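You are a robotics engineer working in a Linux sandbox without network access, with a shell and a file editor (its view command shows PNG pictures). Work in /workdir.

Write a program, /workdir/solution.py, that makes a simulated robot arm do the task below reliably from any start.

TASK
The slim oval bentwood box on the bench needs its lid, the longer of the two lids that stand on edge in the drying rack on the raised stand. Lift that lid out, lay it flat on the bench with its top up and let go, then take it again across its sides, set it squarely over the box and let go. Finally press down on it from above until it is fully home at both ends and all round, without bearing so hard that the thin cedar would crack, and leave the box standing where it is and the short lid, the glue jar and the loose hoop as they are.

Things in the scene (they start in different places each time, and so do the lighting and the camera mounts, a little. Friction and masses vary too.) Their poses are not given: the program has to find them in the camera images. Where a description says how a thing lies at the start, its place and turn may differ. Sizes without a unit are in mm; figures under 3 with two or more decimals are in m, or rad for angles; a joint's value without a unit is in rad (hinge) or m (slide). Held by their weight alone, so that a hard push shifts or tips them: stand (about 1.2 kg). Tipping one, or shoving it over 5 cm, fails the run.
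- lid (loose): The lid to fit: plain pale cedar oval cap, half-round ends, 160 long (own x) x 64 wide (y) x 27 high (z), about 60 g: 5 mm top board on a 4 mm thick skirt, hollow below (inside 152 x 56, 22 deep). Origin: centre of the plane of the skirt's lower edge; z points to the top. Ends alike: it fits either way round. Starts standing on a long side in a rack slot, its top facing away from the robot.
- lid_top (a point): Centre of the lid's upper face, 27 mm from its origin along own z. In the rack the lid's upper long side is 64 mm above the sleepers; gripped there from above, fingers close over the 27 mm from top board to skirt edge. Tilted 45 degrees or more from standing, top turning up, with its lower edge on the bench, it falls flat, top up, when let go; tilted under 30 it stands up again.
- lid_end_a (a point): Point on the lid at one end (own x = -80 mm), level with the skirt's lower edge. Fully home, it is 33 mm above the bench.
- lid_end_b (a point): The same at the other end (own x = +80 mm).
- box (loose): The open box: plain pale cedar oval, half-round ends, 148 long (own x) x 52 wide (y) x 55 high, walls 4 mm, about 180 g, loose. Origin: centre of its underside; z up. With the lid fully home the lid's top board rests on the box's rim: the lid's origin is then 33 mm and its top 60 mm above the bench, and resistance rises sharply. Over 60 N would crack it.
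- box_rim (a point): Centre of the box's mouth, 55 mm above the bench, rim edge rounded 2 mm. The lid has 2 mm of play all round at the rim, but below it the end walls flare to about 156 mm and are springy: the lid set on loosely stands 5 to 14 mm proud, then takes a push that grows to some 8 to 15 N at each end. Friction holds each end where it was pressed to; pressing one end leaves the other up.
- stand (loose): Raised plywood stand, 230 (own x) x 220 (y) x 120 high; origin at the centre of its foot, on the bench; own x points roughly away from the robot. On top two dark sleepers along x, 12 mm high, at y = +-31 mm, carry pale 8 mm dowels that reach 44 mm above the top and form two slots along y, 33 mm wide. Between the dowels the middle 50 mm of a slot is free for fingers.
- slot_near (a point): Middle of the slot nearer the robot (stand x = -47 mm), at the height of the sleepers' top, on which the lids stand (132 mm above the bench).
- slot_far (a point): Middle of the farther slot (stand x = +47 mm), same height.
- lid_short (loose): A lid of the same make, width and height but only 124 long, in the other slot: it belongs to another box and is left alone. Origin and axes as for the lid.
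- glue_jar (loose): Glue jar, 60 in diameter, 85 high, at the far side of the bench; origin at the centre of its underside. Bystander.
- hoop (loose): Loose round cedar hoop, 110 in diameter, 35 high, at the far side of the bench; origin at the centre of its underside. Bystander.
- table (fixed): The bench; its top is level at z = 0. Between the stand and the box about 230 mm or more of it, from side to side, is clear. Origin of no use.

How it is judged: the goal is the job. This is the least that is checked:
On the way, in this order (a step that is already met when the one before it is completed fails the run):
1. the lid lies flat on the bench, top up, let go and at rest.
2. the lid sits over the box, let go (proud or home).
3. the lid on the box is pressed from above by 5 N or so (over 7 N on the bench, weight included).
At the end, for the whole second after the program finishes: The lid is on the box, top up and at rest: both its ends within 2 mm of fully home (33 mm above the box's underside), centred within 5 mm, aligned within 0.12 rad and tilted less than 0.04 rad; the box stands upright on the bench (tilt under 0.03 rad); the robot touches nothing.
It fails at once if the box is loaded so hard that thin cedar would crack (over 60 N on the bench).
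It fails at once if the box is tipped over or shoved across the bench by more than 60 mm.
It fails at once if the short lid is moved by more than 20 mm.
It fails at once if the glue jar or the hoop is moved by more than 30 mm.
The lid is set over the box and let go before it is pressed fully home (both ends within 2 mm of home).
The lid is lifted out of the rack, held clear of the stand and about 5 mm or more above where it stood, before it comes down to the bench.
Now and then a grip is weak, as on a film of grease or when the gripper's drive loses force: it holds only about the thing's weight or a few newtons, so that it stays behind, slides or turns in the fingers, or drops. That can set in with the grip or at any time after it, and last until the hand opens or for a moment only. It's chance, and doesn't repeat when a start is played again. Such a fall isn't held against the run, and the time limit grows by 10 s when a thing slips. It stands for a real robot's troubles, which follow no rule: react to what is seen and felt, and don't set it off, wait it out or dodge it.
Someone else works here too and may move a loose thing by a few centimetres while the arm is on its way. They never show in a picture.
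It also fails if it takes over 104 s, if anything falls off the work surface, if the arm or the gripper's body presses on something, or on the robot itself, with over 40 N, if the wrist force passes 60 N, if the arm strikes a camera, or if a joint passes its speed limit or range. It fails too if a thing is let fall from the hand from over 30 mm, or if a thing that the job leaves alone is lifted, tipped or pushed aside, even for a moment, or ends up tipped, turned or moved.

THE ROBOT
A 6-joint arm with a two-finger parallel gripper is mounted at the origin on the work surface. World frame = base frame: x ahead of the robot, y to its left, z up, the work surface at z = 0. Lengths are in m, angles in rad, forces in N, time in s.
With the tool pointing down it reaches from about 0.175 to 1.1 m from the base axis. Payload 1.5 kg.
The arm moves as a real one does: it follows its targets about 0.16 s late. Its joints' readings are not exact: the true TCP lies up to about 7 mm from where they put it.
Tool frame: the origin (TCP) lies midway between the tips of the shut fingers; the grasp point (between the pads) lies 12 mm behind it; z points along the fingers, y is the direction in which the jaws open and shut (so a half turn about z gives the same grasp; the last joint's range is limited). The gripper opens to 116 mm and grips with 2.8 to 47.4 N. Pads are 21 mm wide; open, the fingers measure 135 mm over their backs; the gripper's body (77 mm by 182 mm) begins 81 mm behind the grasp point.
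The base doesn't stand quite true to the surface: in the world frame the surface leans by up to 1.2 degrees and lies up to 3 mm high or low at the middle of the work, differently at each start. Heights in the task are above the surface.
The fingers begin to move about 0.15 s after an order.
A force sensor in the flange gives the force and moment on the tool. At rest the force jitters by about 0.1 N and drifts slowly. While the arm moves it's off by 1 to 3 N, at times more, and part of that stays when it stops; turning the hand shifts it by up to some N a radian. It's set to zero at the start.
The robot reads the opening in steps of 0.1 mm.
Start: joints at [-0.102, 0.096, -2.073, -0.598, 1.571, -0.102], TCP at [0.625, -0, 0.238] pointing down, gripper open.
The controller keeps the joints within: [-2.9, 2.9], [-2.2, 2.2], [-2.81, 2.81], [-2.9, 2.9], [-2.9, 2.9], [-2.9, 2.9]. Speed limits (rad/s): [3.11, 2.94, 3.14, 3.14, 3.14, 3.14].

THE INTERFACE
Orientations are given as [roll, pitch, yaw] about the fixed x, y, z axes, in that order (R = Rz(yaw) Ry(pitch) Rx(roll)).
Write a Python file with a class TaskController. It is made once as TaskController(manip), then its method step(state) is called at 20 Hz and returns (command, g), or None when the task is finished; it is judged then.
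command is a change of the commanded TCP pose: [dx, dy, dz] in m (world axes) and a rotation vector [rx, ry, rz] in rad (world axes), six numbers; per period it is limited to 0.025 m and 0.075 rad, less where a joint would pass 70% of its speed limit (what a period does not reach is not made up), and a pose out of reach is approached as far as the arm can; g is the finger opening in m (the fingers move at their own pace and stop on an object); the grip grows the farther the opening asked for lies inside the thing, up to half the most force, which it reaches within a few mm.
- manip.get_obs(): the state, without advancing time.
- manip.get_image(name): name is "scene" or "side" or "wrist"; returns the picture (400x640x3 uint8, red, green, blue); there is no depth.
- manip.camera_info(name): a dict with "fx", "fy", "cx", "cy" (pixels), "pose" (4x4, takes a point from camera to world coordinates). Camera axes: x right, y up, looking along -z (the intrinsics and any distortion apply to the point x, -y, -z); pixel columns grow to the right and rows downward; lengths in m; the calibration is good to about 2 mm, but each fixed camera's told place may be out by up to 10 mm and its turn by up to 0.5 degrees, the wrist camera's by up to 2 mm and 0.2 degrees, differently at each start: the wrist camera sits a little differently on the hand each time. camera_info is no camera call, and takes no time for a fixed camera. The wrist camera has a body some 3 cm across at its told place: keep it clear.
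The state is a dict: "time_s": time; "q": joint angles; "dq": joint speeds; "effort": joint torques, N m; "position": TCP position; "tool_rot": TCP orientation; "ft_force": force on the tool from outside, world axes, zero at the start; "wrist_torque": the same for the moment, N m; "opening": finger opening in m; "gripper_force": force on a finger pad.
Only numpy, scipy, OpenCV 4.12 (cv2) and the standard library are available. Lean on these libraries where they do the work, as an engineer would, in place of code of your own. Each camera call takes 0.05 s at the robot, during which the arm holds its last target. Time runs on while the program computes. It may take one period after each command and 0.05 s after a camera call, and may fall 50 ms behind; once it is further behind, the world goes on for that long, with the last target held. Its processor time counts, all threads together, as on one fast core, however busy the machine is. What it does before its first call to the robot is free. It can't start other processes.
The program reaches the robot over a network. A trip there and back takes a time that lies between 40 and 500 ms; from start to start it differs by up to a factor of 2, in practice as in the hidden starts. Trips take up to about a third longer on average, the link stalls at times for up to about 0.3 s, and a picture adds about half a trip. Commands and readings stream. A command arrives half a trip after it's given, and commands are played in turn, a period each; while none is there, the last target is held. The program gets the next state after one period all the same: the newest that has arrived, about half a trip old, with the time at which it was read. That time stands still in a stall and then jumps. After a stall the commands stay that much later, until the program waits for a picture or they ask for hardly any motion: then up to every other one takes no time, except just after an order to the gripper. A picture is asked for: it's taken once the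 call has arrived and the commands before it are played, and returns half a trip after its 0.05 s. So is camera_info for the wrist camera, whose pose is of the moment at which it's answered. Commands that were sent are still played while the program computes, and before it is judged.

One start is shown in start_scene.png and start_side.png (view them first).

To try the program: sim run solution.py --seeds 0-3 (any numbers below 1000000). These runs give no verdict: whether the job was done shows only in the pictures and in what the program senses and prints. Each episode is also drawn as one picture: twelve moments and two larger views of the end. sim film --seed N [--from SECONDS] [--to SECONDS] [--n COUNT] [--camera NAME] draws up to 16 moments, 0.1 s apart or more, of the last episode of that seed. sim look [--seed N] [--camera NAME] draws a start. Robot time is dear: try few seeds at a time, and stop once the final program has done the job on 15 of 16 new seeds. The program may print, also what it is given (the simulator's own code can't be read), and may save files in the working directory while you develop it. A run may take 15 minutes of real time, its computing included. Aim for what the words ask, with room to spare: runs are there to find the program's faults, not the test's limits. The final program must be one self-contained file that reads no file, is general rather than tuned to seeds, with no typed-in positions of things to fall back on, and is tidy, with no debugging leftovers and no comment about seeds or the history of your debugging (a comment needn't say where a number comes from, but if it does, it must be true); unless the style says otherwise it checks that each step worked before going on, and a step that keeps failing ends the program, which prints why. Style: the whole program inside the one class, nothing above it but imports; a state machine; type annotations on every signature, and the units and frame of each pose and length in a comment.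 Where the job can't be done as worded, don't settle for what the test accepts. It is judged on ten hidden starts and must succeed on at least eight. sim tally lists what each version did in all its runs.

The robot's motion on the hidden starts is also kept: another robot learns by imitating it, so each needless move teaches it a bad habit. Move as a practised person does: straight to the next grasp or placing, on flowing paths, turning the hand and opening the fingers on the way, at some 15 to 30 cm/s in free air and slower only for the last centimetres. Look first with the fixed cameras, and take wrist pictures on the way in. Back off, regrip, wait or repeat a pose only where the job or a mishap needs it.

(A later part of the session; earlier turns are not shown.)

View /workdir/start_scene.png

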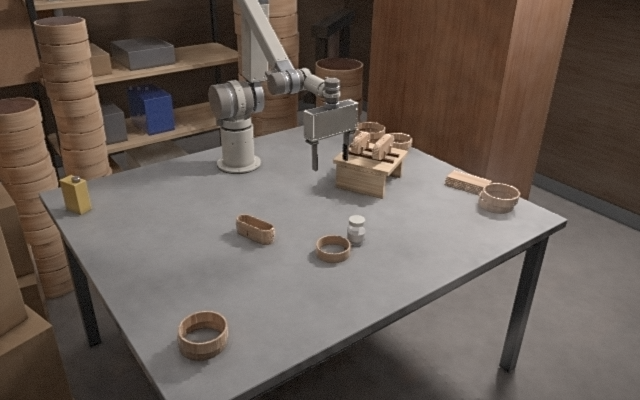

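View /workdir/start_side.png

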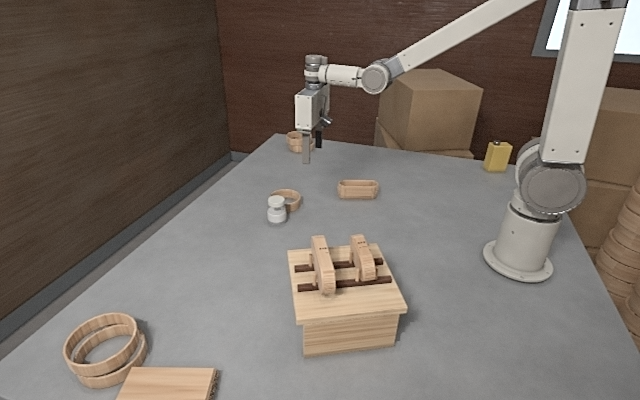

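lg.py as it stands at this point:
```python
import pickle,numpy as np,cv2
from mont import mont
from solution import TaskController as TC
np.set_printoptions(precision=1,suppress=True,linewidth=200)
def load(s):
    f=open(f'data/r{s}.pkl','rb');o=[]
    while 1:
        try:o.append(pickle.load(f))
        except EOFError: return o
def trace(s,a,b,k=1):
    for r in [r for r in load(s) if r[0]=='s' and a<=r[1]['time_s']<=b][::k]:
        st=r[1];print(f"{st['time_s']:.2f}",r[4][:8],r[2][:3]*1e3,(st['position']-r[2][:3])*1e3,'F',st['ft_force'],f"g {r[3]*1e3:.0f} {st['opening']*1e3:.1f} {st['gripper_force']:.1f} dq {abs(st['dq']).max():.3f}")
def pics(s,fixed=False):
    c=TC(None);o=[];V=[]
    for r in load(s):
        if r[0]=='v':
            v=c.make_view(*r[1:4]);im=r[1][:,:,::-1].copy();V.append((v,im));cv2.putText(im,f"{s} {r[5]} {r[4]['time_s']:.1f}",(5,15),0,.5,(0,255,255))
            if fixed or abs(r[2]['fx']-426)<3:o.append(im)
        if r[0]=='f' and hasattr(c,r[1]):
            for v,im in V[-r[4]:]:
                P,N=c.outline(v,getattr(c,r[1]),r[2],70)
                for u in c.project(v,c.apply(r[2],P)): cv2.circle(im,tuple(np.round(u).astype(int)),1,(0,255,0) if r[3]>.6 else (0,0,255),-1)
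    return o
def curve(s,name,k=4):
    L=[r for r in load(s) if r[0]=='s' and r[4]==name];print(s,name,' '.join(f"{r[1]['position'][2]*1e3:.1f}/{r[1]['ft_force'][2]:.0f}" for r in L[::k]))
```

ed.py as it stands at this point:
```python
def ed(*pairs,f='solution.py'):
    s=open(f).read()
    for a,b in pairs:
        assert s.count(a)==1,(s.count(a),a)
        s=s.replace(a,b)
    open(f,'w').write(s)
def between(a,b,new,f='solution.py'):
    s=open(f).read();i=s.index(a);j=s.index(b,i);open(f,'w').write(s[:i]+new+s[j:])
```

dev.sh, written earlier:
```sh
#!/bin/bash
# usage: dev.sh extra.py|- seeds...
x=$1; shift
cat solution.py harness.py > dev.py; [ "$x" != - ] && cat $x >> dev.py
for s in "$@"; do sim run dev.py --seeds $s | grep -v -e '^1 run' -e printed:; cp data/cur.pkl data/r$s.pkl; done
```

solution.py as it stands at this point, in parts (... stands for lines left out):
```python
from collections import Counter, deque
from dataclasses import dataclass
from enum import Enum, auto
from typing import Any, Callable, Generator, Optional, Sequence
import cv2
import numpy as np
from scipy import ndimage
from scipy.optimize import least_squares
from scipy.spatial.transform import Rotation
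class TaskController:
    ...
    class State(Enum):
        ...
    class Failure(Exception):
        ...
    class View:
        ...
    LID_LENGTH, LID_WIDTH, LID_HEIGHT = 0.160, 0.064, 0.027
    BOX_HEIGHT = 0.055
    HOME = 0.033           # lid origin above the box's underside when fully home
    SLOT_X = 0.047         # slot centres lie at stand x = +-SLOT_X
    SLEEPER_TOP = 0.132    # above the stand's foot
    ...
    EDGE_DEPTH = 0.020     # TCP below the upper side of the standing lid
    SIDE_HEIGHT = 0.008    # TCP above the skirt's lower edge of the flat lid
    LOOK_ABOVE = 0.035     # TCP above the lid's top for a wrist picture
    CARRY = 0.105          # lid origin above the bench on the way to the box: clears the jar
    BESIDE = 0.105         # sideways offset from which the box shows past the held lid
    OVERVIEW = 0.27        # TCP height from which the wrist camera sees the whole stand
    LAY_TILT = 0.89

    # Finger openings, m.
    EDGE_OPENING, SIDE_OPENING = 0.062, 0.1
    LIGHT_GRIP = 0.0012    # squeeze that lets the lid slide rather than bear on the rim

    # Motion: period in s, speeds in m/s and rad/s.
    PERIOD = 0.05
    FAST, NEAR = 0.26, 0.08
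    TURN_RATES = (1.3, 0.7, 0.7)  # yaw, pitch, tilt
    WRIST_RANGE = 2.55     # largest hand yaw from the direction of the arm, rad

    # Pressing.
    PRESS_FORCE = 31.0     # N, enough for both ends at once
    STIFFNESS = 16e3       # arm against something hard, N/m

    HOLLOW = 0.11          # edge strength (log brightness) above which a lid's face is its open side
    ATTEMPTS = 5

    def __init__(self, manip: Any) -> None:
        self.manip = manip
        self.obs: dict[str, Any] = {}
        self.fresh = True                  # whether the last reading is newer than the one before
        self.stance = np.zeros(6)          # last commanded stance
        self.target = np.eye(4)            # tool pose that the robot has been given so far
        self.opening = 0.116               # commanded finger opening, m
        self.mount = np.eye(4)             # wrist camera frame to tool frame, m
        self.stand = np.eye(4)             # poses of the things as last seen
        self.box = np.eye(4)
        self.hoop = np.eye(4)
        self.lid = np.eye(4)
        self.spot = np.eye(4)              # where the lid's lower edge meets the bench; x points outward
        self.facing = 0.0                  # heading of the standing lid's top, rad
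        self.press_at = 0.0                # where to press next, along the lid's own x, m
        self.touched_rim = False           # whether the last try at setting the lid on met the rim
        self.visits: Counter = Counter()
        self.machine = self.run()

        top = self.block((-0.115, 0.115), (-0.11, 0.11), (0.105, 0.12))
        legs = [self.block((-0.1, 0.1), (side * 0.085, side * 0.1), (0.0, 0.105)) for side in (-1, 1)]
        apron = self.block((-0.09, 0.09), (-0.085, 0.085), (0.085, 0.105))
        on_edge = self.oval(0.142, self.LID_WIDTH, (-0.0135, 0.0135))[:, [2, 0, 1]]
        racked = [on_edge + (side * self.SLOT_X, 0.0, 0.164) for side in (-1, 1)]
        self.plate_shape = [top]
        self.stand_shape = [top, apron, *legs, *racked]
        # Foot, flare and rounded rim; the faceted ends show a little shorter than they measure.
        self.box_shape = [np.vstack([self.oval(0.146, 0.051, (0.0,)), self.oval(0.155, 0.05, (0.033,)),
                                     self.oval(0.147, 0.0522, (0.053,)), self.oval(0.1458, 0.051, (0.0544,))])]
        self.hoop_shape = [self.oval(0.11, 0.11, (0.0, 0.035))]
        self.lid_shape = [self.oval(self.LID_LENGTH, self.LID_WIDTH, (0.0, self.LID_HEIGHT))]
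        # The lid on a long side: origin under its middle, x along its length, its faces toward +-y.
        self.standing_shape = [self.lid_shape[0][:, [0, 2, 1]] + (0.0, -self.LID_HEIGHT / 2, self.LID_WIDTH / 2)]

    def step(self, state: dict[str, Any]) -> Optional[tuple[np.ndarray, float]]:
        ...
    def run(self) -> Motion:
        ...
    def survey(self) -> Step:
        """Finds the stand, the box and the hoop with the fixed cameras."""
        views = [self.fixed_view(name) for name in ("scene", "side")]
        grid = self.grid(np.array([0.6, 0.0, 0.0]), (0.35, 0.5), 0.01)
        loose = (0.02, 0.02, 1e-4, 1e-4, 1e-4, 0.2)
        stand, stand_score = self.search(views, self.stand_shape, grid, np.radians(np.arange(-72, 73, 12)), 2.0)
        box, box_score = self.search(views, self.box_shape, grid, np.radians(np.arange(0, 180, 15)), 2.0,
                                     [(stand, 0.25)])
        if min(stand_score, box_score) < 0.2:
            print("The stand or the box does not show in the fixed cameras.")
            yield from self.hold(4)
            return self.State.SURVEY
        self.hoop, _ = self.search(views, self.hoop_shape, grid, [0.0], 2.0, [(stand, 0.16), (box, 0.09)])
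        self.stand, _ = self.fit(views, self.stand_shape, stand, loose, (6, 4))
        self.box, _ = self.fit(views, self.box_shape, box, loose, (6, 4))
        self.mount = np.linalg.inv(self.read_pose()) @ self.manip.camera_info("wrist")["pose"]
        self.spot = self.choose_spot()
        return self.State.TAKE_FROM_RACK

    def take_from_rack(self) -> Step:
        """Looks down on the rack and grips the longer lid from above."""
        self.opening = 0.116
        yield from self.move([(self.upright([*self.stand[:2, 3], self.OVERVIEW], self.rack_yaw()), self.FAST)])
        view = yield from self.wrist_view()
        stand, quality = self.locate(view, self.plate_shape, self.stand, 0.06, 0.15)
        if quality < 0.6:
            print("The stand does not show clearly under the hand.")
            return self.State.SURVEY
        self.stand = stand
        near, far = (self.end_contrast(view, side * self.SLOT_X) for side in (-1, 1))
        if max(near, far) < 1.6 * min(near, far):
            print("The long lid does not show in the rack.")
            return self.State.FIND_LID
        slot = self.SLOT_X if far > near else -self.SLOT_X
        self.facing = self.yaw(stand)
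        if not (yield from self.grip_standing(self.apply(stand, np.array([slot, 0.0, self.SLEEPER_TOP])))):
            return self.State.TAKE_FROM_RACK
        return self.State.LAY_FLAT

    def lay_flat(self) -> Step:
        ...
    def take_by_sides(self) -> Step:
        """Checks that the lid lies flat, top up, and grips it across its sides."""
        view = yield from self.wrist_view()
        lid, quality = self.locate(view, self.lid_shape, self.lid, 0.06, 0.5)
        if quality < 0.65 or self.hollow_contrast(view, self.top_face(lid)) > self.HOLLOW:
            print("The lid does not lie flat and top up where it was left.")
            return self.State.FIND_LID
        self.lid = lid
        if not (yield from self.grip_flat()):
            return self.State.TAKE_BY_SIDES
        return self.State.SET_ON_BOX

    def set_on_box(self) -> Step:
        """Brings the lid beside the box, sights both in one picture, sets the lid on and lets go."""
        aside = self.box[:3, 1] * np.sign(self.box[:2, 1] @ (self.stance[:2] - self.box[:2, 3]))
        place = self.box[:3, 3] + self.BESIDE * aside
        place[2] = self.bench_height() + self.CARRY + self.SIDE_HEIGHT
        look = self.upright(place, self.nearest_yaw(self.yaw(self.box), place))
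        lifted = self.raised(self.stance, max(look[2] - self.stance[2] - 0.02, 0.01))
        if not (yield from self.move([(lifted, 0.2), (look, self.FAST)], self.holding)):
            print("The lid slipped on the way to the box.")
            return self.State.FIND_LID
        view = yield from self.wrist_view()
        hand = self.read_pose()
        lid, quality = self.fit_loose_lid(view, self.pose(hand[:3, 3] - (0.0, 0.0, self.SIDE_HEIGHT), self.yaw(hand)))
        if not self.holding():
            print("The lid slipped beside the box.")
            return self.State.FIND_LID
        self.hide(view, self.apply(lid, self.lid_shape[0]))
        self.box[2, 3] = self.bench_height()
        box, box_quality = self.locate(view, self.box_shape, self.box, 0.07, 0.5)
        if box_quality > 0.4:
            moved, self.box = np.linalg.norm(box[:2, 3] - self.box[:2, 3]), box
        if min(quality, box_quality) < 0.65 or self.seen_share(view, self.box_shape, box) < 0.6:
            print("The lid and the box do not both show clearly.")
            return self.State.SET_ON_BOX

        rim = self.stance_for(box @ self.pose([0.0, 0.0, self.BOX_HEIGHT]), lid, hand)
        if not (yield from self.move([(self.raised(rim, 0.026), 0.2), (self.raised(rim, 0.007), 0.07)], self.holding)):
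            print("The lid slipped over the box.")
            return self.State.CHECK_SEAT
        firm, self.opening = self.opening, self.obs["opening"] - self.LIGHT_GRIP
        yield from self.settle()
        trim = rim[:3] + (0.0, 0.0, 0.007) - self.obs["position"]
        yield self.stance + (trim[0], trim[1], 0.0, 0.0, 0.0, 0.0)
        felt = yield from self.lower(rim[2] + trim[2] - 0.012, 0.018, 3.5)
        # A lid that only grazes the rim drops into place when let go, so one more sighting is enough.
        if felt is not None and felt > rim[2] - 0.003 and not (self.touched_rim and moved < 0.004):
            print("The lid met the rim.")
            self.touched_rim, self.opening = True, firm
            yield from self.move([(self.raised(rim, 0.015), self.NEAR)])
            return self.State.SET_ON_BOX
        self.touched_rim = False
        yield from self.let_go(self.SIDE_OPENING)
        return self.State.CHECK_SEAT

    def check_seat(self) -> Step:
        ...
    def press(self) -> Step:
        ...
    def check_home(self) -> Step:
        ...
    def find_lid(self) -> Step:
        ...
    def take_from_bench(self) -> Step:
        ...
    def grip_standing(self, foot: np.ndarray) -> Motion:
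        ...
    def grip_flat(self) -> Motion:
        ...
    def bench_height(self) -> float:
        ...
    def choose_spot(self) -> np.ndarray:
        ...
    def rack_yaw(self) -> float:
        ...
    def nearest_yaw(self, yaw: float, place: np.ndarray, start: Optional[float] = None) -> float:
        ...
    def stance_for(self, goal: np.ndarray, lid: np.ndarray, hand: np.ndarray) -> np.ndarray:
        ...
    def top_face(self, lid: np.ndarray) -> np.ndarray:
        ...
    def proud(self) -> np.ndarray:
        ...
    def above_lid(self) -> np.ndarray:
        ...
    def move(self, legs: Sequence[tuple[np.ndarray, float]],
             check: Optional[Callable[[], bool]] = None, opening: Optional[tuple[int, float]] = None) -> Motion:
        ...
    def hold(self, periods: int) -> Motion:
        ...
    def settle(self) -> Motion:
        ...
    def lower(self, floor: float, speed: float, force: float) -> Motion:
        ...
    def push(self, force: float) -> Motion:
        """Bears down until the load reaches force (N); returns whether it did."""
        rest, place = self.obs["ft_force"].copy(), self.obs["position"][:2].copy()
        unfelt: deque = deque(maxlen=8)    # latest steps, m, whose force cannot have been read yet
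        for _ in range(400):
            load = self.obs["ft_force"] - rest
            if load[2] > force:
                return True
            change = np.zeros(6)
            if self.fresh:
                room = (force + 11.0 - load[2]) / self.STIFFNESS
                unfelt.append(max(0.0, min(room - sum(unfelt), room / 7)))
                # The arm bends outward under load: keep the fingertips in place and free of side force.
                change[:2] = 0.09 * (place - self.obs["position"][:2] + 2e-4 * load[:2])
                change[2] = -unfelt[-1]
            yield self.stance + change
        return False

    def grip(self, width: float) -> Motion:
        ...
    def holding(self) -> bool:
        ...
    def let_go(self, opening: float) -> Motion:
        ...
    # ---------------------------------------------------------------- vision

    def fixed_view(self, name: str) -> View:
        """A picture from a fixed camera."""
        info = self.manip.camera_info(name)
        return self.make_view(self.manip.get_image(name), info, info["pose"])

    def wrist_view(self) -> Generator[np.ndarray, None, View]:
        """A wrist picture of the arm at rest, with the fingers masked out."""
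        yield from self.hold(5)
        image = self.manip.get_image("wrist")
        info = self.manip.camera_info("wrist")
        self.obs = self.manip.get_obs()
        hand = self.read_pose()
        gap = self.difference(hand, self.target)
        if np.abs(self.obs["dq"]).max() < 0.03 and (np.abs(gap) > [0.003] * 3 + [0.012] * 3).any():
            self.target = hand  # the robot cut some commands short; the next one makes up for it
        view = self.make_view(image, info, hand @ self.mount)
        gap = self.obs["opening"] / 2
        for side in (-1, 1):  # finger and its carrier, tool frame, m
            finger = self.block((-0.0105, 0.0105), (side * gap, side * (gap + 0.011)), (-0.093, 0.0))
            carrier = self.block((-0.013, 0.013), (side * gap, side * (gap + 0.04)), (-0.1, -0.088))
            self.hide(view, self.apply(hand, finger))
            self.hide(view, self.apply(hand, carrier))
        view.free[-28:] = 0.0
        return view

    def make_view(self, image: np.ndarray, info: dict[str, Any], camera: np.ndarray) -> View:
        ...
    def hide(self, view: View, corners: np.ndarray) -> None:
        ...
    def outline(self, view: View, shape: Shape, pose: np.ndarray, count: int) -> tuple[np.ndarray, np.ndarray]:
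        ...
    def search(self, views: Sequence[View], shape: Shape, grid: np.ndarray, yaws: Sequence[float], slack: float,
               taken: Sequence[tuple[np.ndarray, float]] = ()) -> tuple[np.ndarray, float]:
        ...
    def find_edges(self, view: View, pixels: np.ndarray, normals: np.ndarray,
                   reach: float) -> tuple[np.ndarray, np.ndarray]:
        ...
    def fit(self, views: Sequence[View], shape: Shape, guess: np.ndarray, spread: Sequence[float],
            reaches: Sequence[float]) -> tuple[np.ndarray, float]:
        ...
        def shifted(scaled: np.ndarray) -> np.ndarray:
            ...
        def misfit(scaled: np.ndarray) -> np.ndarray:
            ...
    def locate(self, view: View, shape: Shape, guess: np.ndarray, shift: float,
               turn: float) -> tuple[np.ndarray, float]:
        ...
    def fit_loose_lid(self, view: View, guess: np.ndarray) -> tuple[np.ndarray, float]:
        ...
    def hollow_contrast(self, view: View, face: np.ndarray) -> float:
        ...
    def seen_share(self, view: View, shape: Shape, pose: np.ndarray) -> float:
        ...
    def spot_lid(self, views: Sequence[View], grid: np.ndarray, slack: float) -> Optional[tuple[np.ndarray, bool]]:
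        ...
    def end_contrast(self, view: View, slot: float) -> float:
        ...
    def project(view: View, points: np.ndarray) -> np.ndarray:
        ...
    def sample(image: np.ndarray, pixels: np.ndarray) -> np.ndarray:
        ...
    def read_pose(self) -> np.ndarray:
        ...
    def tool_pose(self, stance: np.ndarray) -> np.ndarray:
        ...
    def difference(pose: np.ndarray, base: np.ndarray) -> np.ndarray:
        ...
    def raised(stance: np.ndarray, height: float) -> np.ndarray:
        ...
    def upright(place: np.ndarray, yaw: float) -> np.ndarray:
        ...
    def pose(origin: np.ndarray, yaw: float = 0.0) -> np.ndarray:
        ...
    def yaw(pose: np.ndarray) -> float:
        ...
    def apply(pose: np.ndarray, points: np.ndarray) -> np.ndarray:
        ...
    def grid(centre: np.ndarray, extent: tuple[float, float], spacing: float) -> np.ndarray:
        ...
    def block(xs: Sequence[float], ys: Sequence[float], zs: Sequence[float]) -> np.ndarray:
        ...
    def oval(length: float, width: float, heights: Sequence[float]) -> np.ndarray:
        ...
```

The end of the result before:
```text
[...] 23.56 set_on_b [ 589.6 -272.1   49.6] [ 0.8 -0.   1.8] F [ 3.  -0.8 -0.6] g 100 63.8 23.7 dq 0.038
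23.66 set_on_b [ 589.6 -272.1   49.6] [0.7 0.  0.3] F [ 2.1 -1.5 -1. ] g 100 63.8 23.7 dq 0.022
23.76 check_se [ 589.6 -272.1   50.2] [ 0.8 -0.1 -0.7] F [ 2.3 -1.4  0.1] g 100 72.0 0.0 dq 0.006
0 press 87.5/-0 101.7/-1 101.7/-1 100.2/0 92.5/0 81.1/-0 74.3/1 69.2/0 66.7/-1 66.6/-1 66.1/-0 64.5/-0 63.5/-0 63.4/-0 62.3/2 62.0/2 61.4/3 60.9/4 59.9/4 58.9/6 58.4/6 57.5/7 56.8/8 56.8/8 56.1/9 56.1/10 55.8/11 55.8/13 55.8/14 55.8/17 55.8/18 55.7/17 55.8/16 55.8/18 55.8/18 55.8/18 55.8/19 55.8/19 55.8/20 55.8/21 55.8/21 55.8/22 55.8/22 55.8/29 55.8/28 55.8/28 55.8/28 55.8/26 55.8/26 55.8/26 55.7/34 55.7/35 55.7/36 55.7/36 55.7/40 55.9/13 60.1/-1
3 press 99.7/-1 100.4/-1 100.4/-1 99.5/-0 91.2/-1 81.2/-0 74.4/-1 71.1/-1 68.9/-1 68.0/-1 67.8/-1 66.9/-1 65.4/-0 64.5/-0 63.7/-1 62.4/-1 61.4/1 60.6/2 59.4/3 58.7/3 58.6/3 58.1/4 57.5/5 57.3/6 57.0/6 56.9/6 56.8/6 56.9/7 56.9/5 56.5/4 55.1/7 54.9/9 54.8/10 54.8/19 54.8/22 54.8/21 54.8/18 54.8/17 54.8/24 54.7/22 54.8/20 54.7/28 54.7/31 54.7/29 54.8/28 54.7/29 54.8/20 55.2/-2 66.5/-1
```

```bash
cd /workdir; cat > hyst.py <<'E'

_B2=TaskController
class TaskController(_B2):
    def take_from_rack(s):
        p=s.box[:3,3]+(0,0,.12);y=s.nearest_yaw(s.yaw(s.box),p);r=p*(1,1,0)/np.linalg.norm(p[:2]);t=np.array([-r[1],r[0],0])
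        s.opening=.116
        for n,d,dy in(('+t',t,0),('-t',-t,0),('+r',r,0),('-r',-r,0),('+yaw',0*r,.3),('-yaw',0*r,-.3)):
            yield from s.move([(s.upright(p-.07*d,y-dy),.26),(s.upright(p,y),.26)])
            for k in range(2):
                yield from s.hold(5)
                im=s.manip.get_image('wrist');a=s.manip.get_obs();i=s.manip.camera_info('wrist');s.obs=s.manip.get_obs();h=s.read_pose()
                v=s.make_view(im,i,h@s.mount);v.free[-28:]=0
                b,q=_Base.fit(s,[v],s.box_shape,s.box,(.01,.01,.008,.0001,.0001,.1),(30,14,6,3))
                print(n,k,'box r,t,z',np.array([b[:3,3]@r,b[:3,3]@t,b[2,3]])*1e3,'yaw %.2f'%np.degrees(s.yaw(b)),'obs diff',(s.obs['position']-a['position'])@np.c_[r,t]*1e3,'err',(s.obs['position']-p)@np.c_[r,t]*1e3,round(s.obs['time_s']-a['time_s'],2))
        return s.State.DONE
E
./dev.sh hyst.py 0
```

```text
seed 0: ran (15.12 s, 0.19 s of it while the program computed)
  peaks (forces smoothed over 0.04 s; joint_speed as a share of its limit): {'wrist_N': 1.56, 'joint_speed': 0.22}
    [0.0] survey
         fit stand_shape 2 [596.4 287.3  11.1] yaw -11.5 tilt [0. 0.] q 0.45
         fit box_shape 2 [ 592.3 -262.6   -5.6] yaw 158.6 tilt [ 0. -0.] q 0.73
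    [0.0] take_from_rack
    +t 0 box r,t,z [650.1  -9.2  -4. ] yaw 159.10 obs diff [-0.2 -0. ] err [0.4 0.4] 0.1
    +t 1 box r,t,z [650.3  -9.3  -3.4] yaw 159.18 obs diff [ 0. -0.] err [0.4 0.4] 0.12
    -t 0 box r,t,z [648.1  -9.1  -4.8] yaw 159.24 obs diff [-1.   0.1] err [0.6 0. ] 0.11
    -t 1 box r,t,z [650.2  -9.2  -3.5] yaw 159.20 obs diff [-0.  0.] err [0.4 0.1] 0.11
    +r 0 box r,t,z [650.9  -7.6  -3.1] yaw 159.32 obs diff [0.5 0.6] err [-0.  -0.2] 0.12
    +r 1 box r,t,z [650.3  -9.3  -3.4] yaw 159.16 obs diff [ 0. -0.] err [0.4 0.2] 0.11
    -r 0 box r,t,z [649.7 -11.1  -3.4] yaw 159.09 obs diff [-0.6 -0.7] err [1.  0.5] 0.12
    -r 1 box r,t,z [650.3  -9.3  -3.4] yaw 159.16 obs diff [-0. -0.] err [0.5 0.1] 0.12
    +yaw 0 box r,t,z [650.3  -9.3  -3.4] yaw 159.34 obs diff [-0. -0.] err [0.4 0.1] 0.13
    +yaw 1 box r,t,z [650.2  -9.3  -3.4] yaw 159.18 obs diff [0. 0.] err [0.4 0.1] 0.11
    -yaw 0 box r,t,z [650.2  -9.3  -3.3] yaw 158.97 obs diff [ 0. -0.] err [0.4 0.1] 0.1
    -yaw 1 box r,t,z [650.3  -9.2  -3.5] yaw 159.16 obs diff [0. 0.] err [0.5 0.1] 0.11
seed 0 drawn, picture: /workdir/pics/film_33_0.png
```

```bash
cd /workdir; python3 -c "
from lg import *
trace(3,28.5,33.4,4)"
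python3 - <<'E'
from ed import *
ed(("""    LIGHT_GRIP = 0.0012    # squeeze that lets the lid slide rather than bear on the rim
""",""),
("        firm, self.opening = self.opening, self.obs[\"opening\"] - self.LIGHT_GRIP\n",""),
("self.touched_rim, self.opening = True, firm","self.touched_rim = True"),
("0.012, 0.018, 3.5)","0.012, 0.016, 3.5)"),
("(self.raised(rim, 0.007), 0.07)","(self.raised(rim, 0.006), 0.07)"),("rim[:3] + (0.0, 0.0, 0.007)","rim[:3] + (0.0, 0.0, 0.006)"),
("""        view = yield from self.wrist_view()
        hand = self.read_pose()
        lid, q""","""        view = yield from self.wrist_view(exact=True)
        hand = self.read_pose()
        lid, q"""),
('''    def wrist_view(self) -> Generator[np.ndarray, None, View]:
        """A wrist picture of the arm at rest, with the fingers masked out."""
        yield from self.hold(5)
        image = self.manip.get_image("wrist")
        info = self.manip.camera_info("wrist")
''','''    def wrist_view(self, exact: bool = False) -> Generator[np.ndarray, None, View]:
        """A wrist picture with the fingers masked out; if exact, the arm's last creep is waited for."""
        yield from self.hold(5)
        if exact:
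            yield from self.settle()
        image = self.manip.get_image("wrist")
'''),
("self.make_view(image, info, hand @ self.mount)","self.make_view(image, self.wrist_info, hand @ self.mount)"),
("""        self.mount = np.linalg.inv(self.read_pose()) @ self.manip.camera_info("wrist")["pose"]
""","""        if not self.wrist_info:
            self.wrist_info = self.manip.camera_info("wrist")
            self.mount = np.linalg.inv(self.read_pose()) @ self.wrist_info["pose"]
"""),
("        self.mount = np.eye(4) ","        self.wrist_info: dict[str, Any] = {}\n        self.mount = np.eye(4) "),
("STIFFNESS = 16e3","STIFFNESS = 12e3"),
("""min(room - sum(unfelt), room / 7)))""","""min(room - sum(unfelt), room / 8, 0.00028)))"""),
("+ 2e-4 * load[:2])","+ 1e-4 * load[:2])"),
)
E
./dev.sh - 1 4 5 6 | grep -v 'fit stand';python3 -c "
from lg import *
for s in 1,4,5,6: curve(s,'press',3)"
```

```text
28.53 press [547.5 304.7  59.2] [-1.8  0.   2.2] F [ 0.  -0.7  1.1] g 0 0.5 0.8 dq 0.009
28.74 press [548.  304.8  58.5] [-2.3 -0.1  1.6] F [-0.1 -0.9  2.1] g 0 0.5 1.4 dq 0.019
28.93 press [548.4 304.9  57.2] [-2.7 -0.1  1.5] F [-0.5 -1.2  2.8] g 0 0.5 1.8 dq 0.014
29.12 press [548.5 304.7  56.4] [-1.3  0.6  2.2] F [-1.2 -0.8  2.8] g 0 0.5 1.8 dq 0.023
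29.34 press [547.8 304.6  55.2] [1.1 0.5 2.6] F [-1.8 -0.2  4.5] g 0 0.5 2.4 dq 0.012
29.54 press [546.9 304.7  54.2] [2.4 0.3 3.2] F [-1.5  0.1  5.1] g 0 0.5 2.7 dq 0.014
29.74 press [545.9 304.7  53.3] [3.9 0.4 3.7] F [-1.4 -0.3  5.9] g 0 0.5 3.1 dq 0.021
29.93 press [544.7 304.6  52.1] [5.4 0.7 4.8] F [-1.1 -0.4  5.6] g 0 0.5 2.7 dq 0.011
30.12 press [543.4 304.4  51.4] [7.3 1.  5.5] F [-1.7 -1.   6.5] g 0 0.5 3.1 dq 0.020
30.34 press [541.8 304.1  50.2] [9.3 1.5 6.7] F [-1.2 -1.   4.5] g 0 0.5 2.3 dq 0.008
30.54 press [540.5 303.9  49.4] [9.6 1.3 6.7] F [ 1.4 -0.2  4.2] g 0 0.5 2.5 dq 0.034
30.72 press [540.  304.1  48.5] [8.5 0.4 6.5] F [1.3 1.2 8. ] g 0 0.5 4.1 dq 0.022
30.89 press [539.7 304.4  47.7] [8.5 0.1 7.1] F [2.  1.  9.5] g 0 0.5 4.8 dq 0.018
31.13 press [539.1 304.5  47.7] [9.3 0.  7.1] F [-4.4 -2.  21.1] g 0 0.5 10.6 dq 0.017
31.33 press [538.2 304.5  47. ] [10.4  0.1  7.8] F [-4.2 -1.8 20.9] g 0 0.5 10.7 dq 0.003
31.54 press [537.4 304.6  46.2] [11.3  0.   8.6] F [-0.5  0.  17.9] g 0 0.5 9.2 dq 0.013
31.73 press [536.8 304.8  45.8] [11.9 -0.2  8.9] F [-2.3 -1.3 22.7] g 0 0.5 11.5 dq 0.018
31.92 press [536.1 304.8  45.4] [12.6 -0.2  9.4] F [-1.4 -0.8 23. ] g 0 0.5 11.7 dq 0.012
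32.14 press [535.5 305.   44.7] [13.2 -0.4 10.1] F [ 1.6 -0.2 20.5] g 0 0.5 10.4 dq 0.011
32.34 press [534.9 304.8  44.7] [13.8 -0.2 10.1] F [-1.4 -5.1 28.4] g 0 0.5 14.6 dq 0.013
32.54 press [536.7 304.8  46.5] [11.9 -0.1  8.3] F [-1.  -5.7 29.5] g 0 0.5 15.1 dq 0.009
32.74 press [542.  304.7  51.8] [ 6.6 -0.   3. ] F [ 0.1 -5.5 28.4] g 0 0.5 14.6 dq 0.002
32.94 press [545.3 304.6  65.6] [  3.4   0.1 -10.9] F [ 1.6 -4.8 30.4] g 0 0.5 15.4 dq 0.037
33.14 press [545.5 304.6  85.1] [  0.9  -0.7 -30.2] F [1.4 0.2 4.6] g 0 0.5 2.4 dq 0.235
33.33 press [545.5 304.6  89.7] [ -3.   -2.2 -23.2] F [-0.3 -1.7 -0.7] g 0 0.5 0.0 dq 0.245
seed 1: ran (27.62 s, 0.25 s of it while the program computed)
  peaks (forces smoothed over 0.04 s; joint_speed as a share of its limit): {'wrist_N': 32.42, 'joint_speed': 0.66}
    [0.0] survey
         fit box_shape 2 [ 490.5 -213.    -3.1] yaw 40.8 tilt [-0. -0.] q 0.89
    [0.0] take_from_rack
         fit plate_shape 1 [482.6 176.6  -6.1] yaw -18.4 tilt [-1.3 -0.9] q 0.99
         ends 0.276
         ends 0.035
    [4.3] lay_flat
         lower floor 24.2 felt 36.8 cmd 30.2
    [10.5] take_by_sides
         fit lid_shape 1 [507.9 -44.8  -1. ] yaw 78.1 tilt [0. 0.] q 1.00
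         hollow 0.047
    [12.6] set_on_box
         fit lid_shape 1 [ 422.9 -132.2  102.1] yaw 40.8 tilt [-0.6  0.3] q 0.97
         fit box_shape 1 [ 481.2 -209.6    0.4] yaw 40.6 tilt [-0.  0.] q 0.84
         seen 0.73
         lower floor 52.5 felt None cmd 52.5
    [17.7] check_seat
         fit lid_shape 1 [ 483.1 -210.3   38.3] yaw 40.2 tilt [0.2 0.8] q 1.00
         proud [4.7 5.2]
    [18.8] press
         push True home 60.4 z 58.6 [ 5.1  2.8 31.4]
    [25.8] check_home
         fit lid_shape 1 [ 480.  -209.2   31.6] yaw 40.1 tilt [-1.1 -0.4] q 1.00
         proud [-0.3 -3.2]
    The lid is home.
seed 1 drawn, picture: /workdir/pics/film_34_1.png
seed 4: ran (30.1 s, 0.28 s of it while the program computed)
  peaks (forces smoothed over 0.04 s; joint_speed as a share of its limit): {'wrist_N': 36.09, 'joint_speed': 0.52}
    [0.0] survey
         fit box_shape 2 [ 615.9 -265.1   -0. ] yaw 129.0 tilt [ 0. -0.] q 0.52
    [0.0] take_from_rack
         fit plate_shape 1 [482.5 348.7  -7. ] yaw -1.2 tilt [-0.9 -0.5] q 0.96
         ends 0.074
         ends 0.582
    [4.9] lay_flat
         lower floor 23.8 felt 38.9 cmd 32.1
    [11.2] take_by_sides
         fit lid_shape 1 [493.4  14.   -0.6] yaw -96.4 tilt [0.5 0. ] q 1.00
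         hollow 0.036
    [13.3] set_on_box
         fit lid_shape 1 [ 700.8 -198.7  102.7] yaw -50.9 tilt [ 0.3 -0.2] q 1.00
         fit box_shape 1 [ 612.  -264.5   -0.7] yaw 129.9 tilt [0.7 0.9] q 1.00
         seen 0.79
         lower floor 50.8 felt None cmd 50.8
    [19.7] check_seat
         fit lid_shape 1 [ 612.8 -265.    37.9] yaw 130.2 tilt [-0.3  0.3] q 1.00
         proud [5.9 5.2]
    [20.8] press
         push True home 59.3 z 59.8 [ 7.   1.7 31.7]
    [28.3] check_home
         fit lid_shape 1 [ 609.7 -263.2   30.4] yaw 129.9 tilt [0.3 0.8] q 1.00
         proud [-2.4 -1.4]
    The lid is home.
seed 4 drawn, picture: /workdir/pics/film_35_4.png
seed 5: ran (28.34 s, 0.27 s of it while the program computed)
  peaks (forces smoothed over 0.04 s; joint_speed as a share of its limit): {'wrist_N': 36.31, 'joint_speed': 0.58}
    [0.0] survey
         fit box_shape 2 [561.2 201.9   0. ] yaw 116.8 tilt [ 0. -0.] q 0.58
    [0.0] take_from_rack
         fit plate_shape 1 [ 539.9 -305.5  -15.7] yaw -30.9 tilt [-0.8  0.4] q 0.99
         ends 0.261
         ends 0.065
    [4.8] lay_flat
         lower floor 21.0 felt 35.1 cmd 28.5
    [11.0] take_by_sides
         fit lid_shape 1 [493.6   6.3  -4.7] yaw 83.0 tilt [1.1 0.1] q 1.00
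         hollow 0.047
    [13.0] set_on_box
         fit lid_shape 1 [477.7 154.   99.7] yaw 116.5 tilt [ 1.2 -0.8] q 0.99
         fit box_shape 1 [553.9 203.4  -1.5] yaw 116.0 tilt [0.2 0.4] q 1.00
         seen 0.78
         lower floor 55.1 felt None cmd 55.1
    [18.8] check_seat
         fit lid_shape 1 [556.4 203.6  38.6] yaw 115.9 tilt [1.3 0.7] q 1.00
         proud [5.3 9. ]
    [19.9] press
         push True home 58.5 z 58.9 [-2.  -6.1 33.5]
    [26.5] check_home
         fit lid_shape 1 [551.8 203.   30.4] yaw 116.1 tilt [ 1. -0.] q 1.00
         proud [-2.4  0.3]
    The lid is home.
seed 5 drawn, picture: /workdir/pics/film_36_5.png
seed 6: ran (28.85 s, 0.23 s of it while the program computed)
  peaks (forces smoothed over 0.04 s; joint_speed as a share of its limit): {'wrist_N': 32.76, 'joint_speed': 0.56}
    [0.0] survey
         fit box_shape 2 [ 521.3 -269.1    3.4] yaw 68.7 tilt [ 0. -0.] q 1.00
    [0.0] take_from_rack
         fit plate_shape 1 [531.  248.5  -1.6] yaw 10.4 tilt [-1.   0.2] q 0.96
         ends 0.052
         ends 0.359
    [4.8] lay_flat
         lower floor 25.6 felt 41.1 cmd 33.9
    [11.0] take_by_sides
         fit lid_shape 1 [509.4 -37.8   2. ] yaw -99.8 tilt [ 0. -0.] q 1.00
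         hollow 0.049
    [13.3] set_on_box
         fit lid_shape 1 [ 425.3 -229.9  102.8] yaw -111.1 tilt [-0.  0.] q 1.00
         fit box_shape 1 [ 516.  -263.6    1.4] yaw 67.4 tilt [-0.4  1. ] q 1.00
         seen 0.76
         lower floor 52.9 felt None cmd 52.9
    [19.0] check_seat
         fit lid_shape 1 [ 517.2 -262.8   40. ] yaw 67.8 tilt [0.  0.8] q 1.00
         proud [5.6 5.7]
    [20.1] press
         push True home 61.4 z 59.0 [ 2.  -7.4 32.7]
    [26.9] check_home
         fit lid_shape 1 [ 514.3 -261.    32.7] yaw 67.7 tilt [-0.1  0.4] q 1.00
         proud [-1.6 -1.8]
    The lid is home.
seed 6 drawn, picture: /workdir/pics/film_37_6.png
1 press 101.7/0 103.8/-0 103.9/-0 101.8/1 91.3/0 81.2/-1 75.9/0 72.5/0 71.5/0 71.2/0 70.4/0 70.3/-0 69.7/0 68.7/1 67.9/0 67.1/1 66.1/0 65.3/2 64.6/3 63.8/4 62.9/5 62.2/6 61.3/6 60.7/7 60.0/8 59.4/11 59.0/13 58.6/16 58.6/19 58.6/20 58.6/20 58.6/23 58.6/22 58.6/19 58.7/18 58.6/26 58.6/28 58.6/25 58.7/23 58.7/24 58.6/29 58.6/31 58.6/30 58.6/30 58.6/32 58.7/17 60.6/-1
4 press 102.3/-0 102.9/0 103.0/-0 100.8/1 90.5/0 81.3/1 75.6/1 70.7/0 69.4/0 69.2/1 68.4/1 67.3/0 66.6/2 65.8/3 64.9/3 64.0/4 63.3/5 62.4/6 61.8/7 61.1/7 60.4/8 59.9/10 59.8/14 59.7/17 59.7/18 59.7/18 59.7/22 59.7/22 59.7/22 59.7/22 59.7/23 59.7/24 59.7/25 59.7/26 59.7/27 59.8/27 59.7/28 59.7/28 59.7/29 59.7/29 59.8/30 59.7/30 59.7/31 59.8/32 59.8/32 59.8/32 59.7/33 59.7/36 59.7/19 61.2/-1
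5 press 100.7/0 102.1/-0 102.2/0 99.5/0 89.8/1 79.8/-0 74.2/0 71.3/1 70.6/0 70.5/1 69.8/1 69.0/1 68.2/1 67.5/0 66.1/2 65.3/3 64.4/4 63.5/6 62.5/6 61.8/7 60.9/8 60.1/8 59.2/9 59.0/18 58.9/24 58.9/25 58.9/26 58.9/27 58.9/26 58.9/24 59.0/25 59.0/26 59.0/25 59.0/25 58.9/27 59.0/29 59.0/26 59.0/25 59.0/30 59.0/35 59.0/36 58.9/36 58.9/30 59.2/3 70.0/-1
6 press 101.7/1 105.2/-0 105.3/0 105.3/0 101.6/1 90.3/1 81.9/1 76.0/1 72.7/1 72.1/1 72.0/1 71.4/1 70.3/0 69.5/1 68.7/1 67.9/0 67.0/-0 66.3/1 65.6/2 64.9/3 64.0/4 63.2/4 62.5/5 61.7/7 61.0/7 60.3/7 59.8/9 59.3/10 59.0/13 59.0/18 59.0/21 58.9/25 59.0/24 59.0/24 59.0/24 59.0/23 59.0/22 59.0/27 59.0/31 59.0/33 59.0/31 59.0/30 59.1/30 59.0/25 59.5/-1
```

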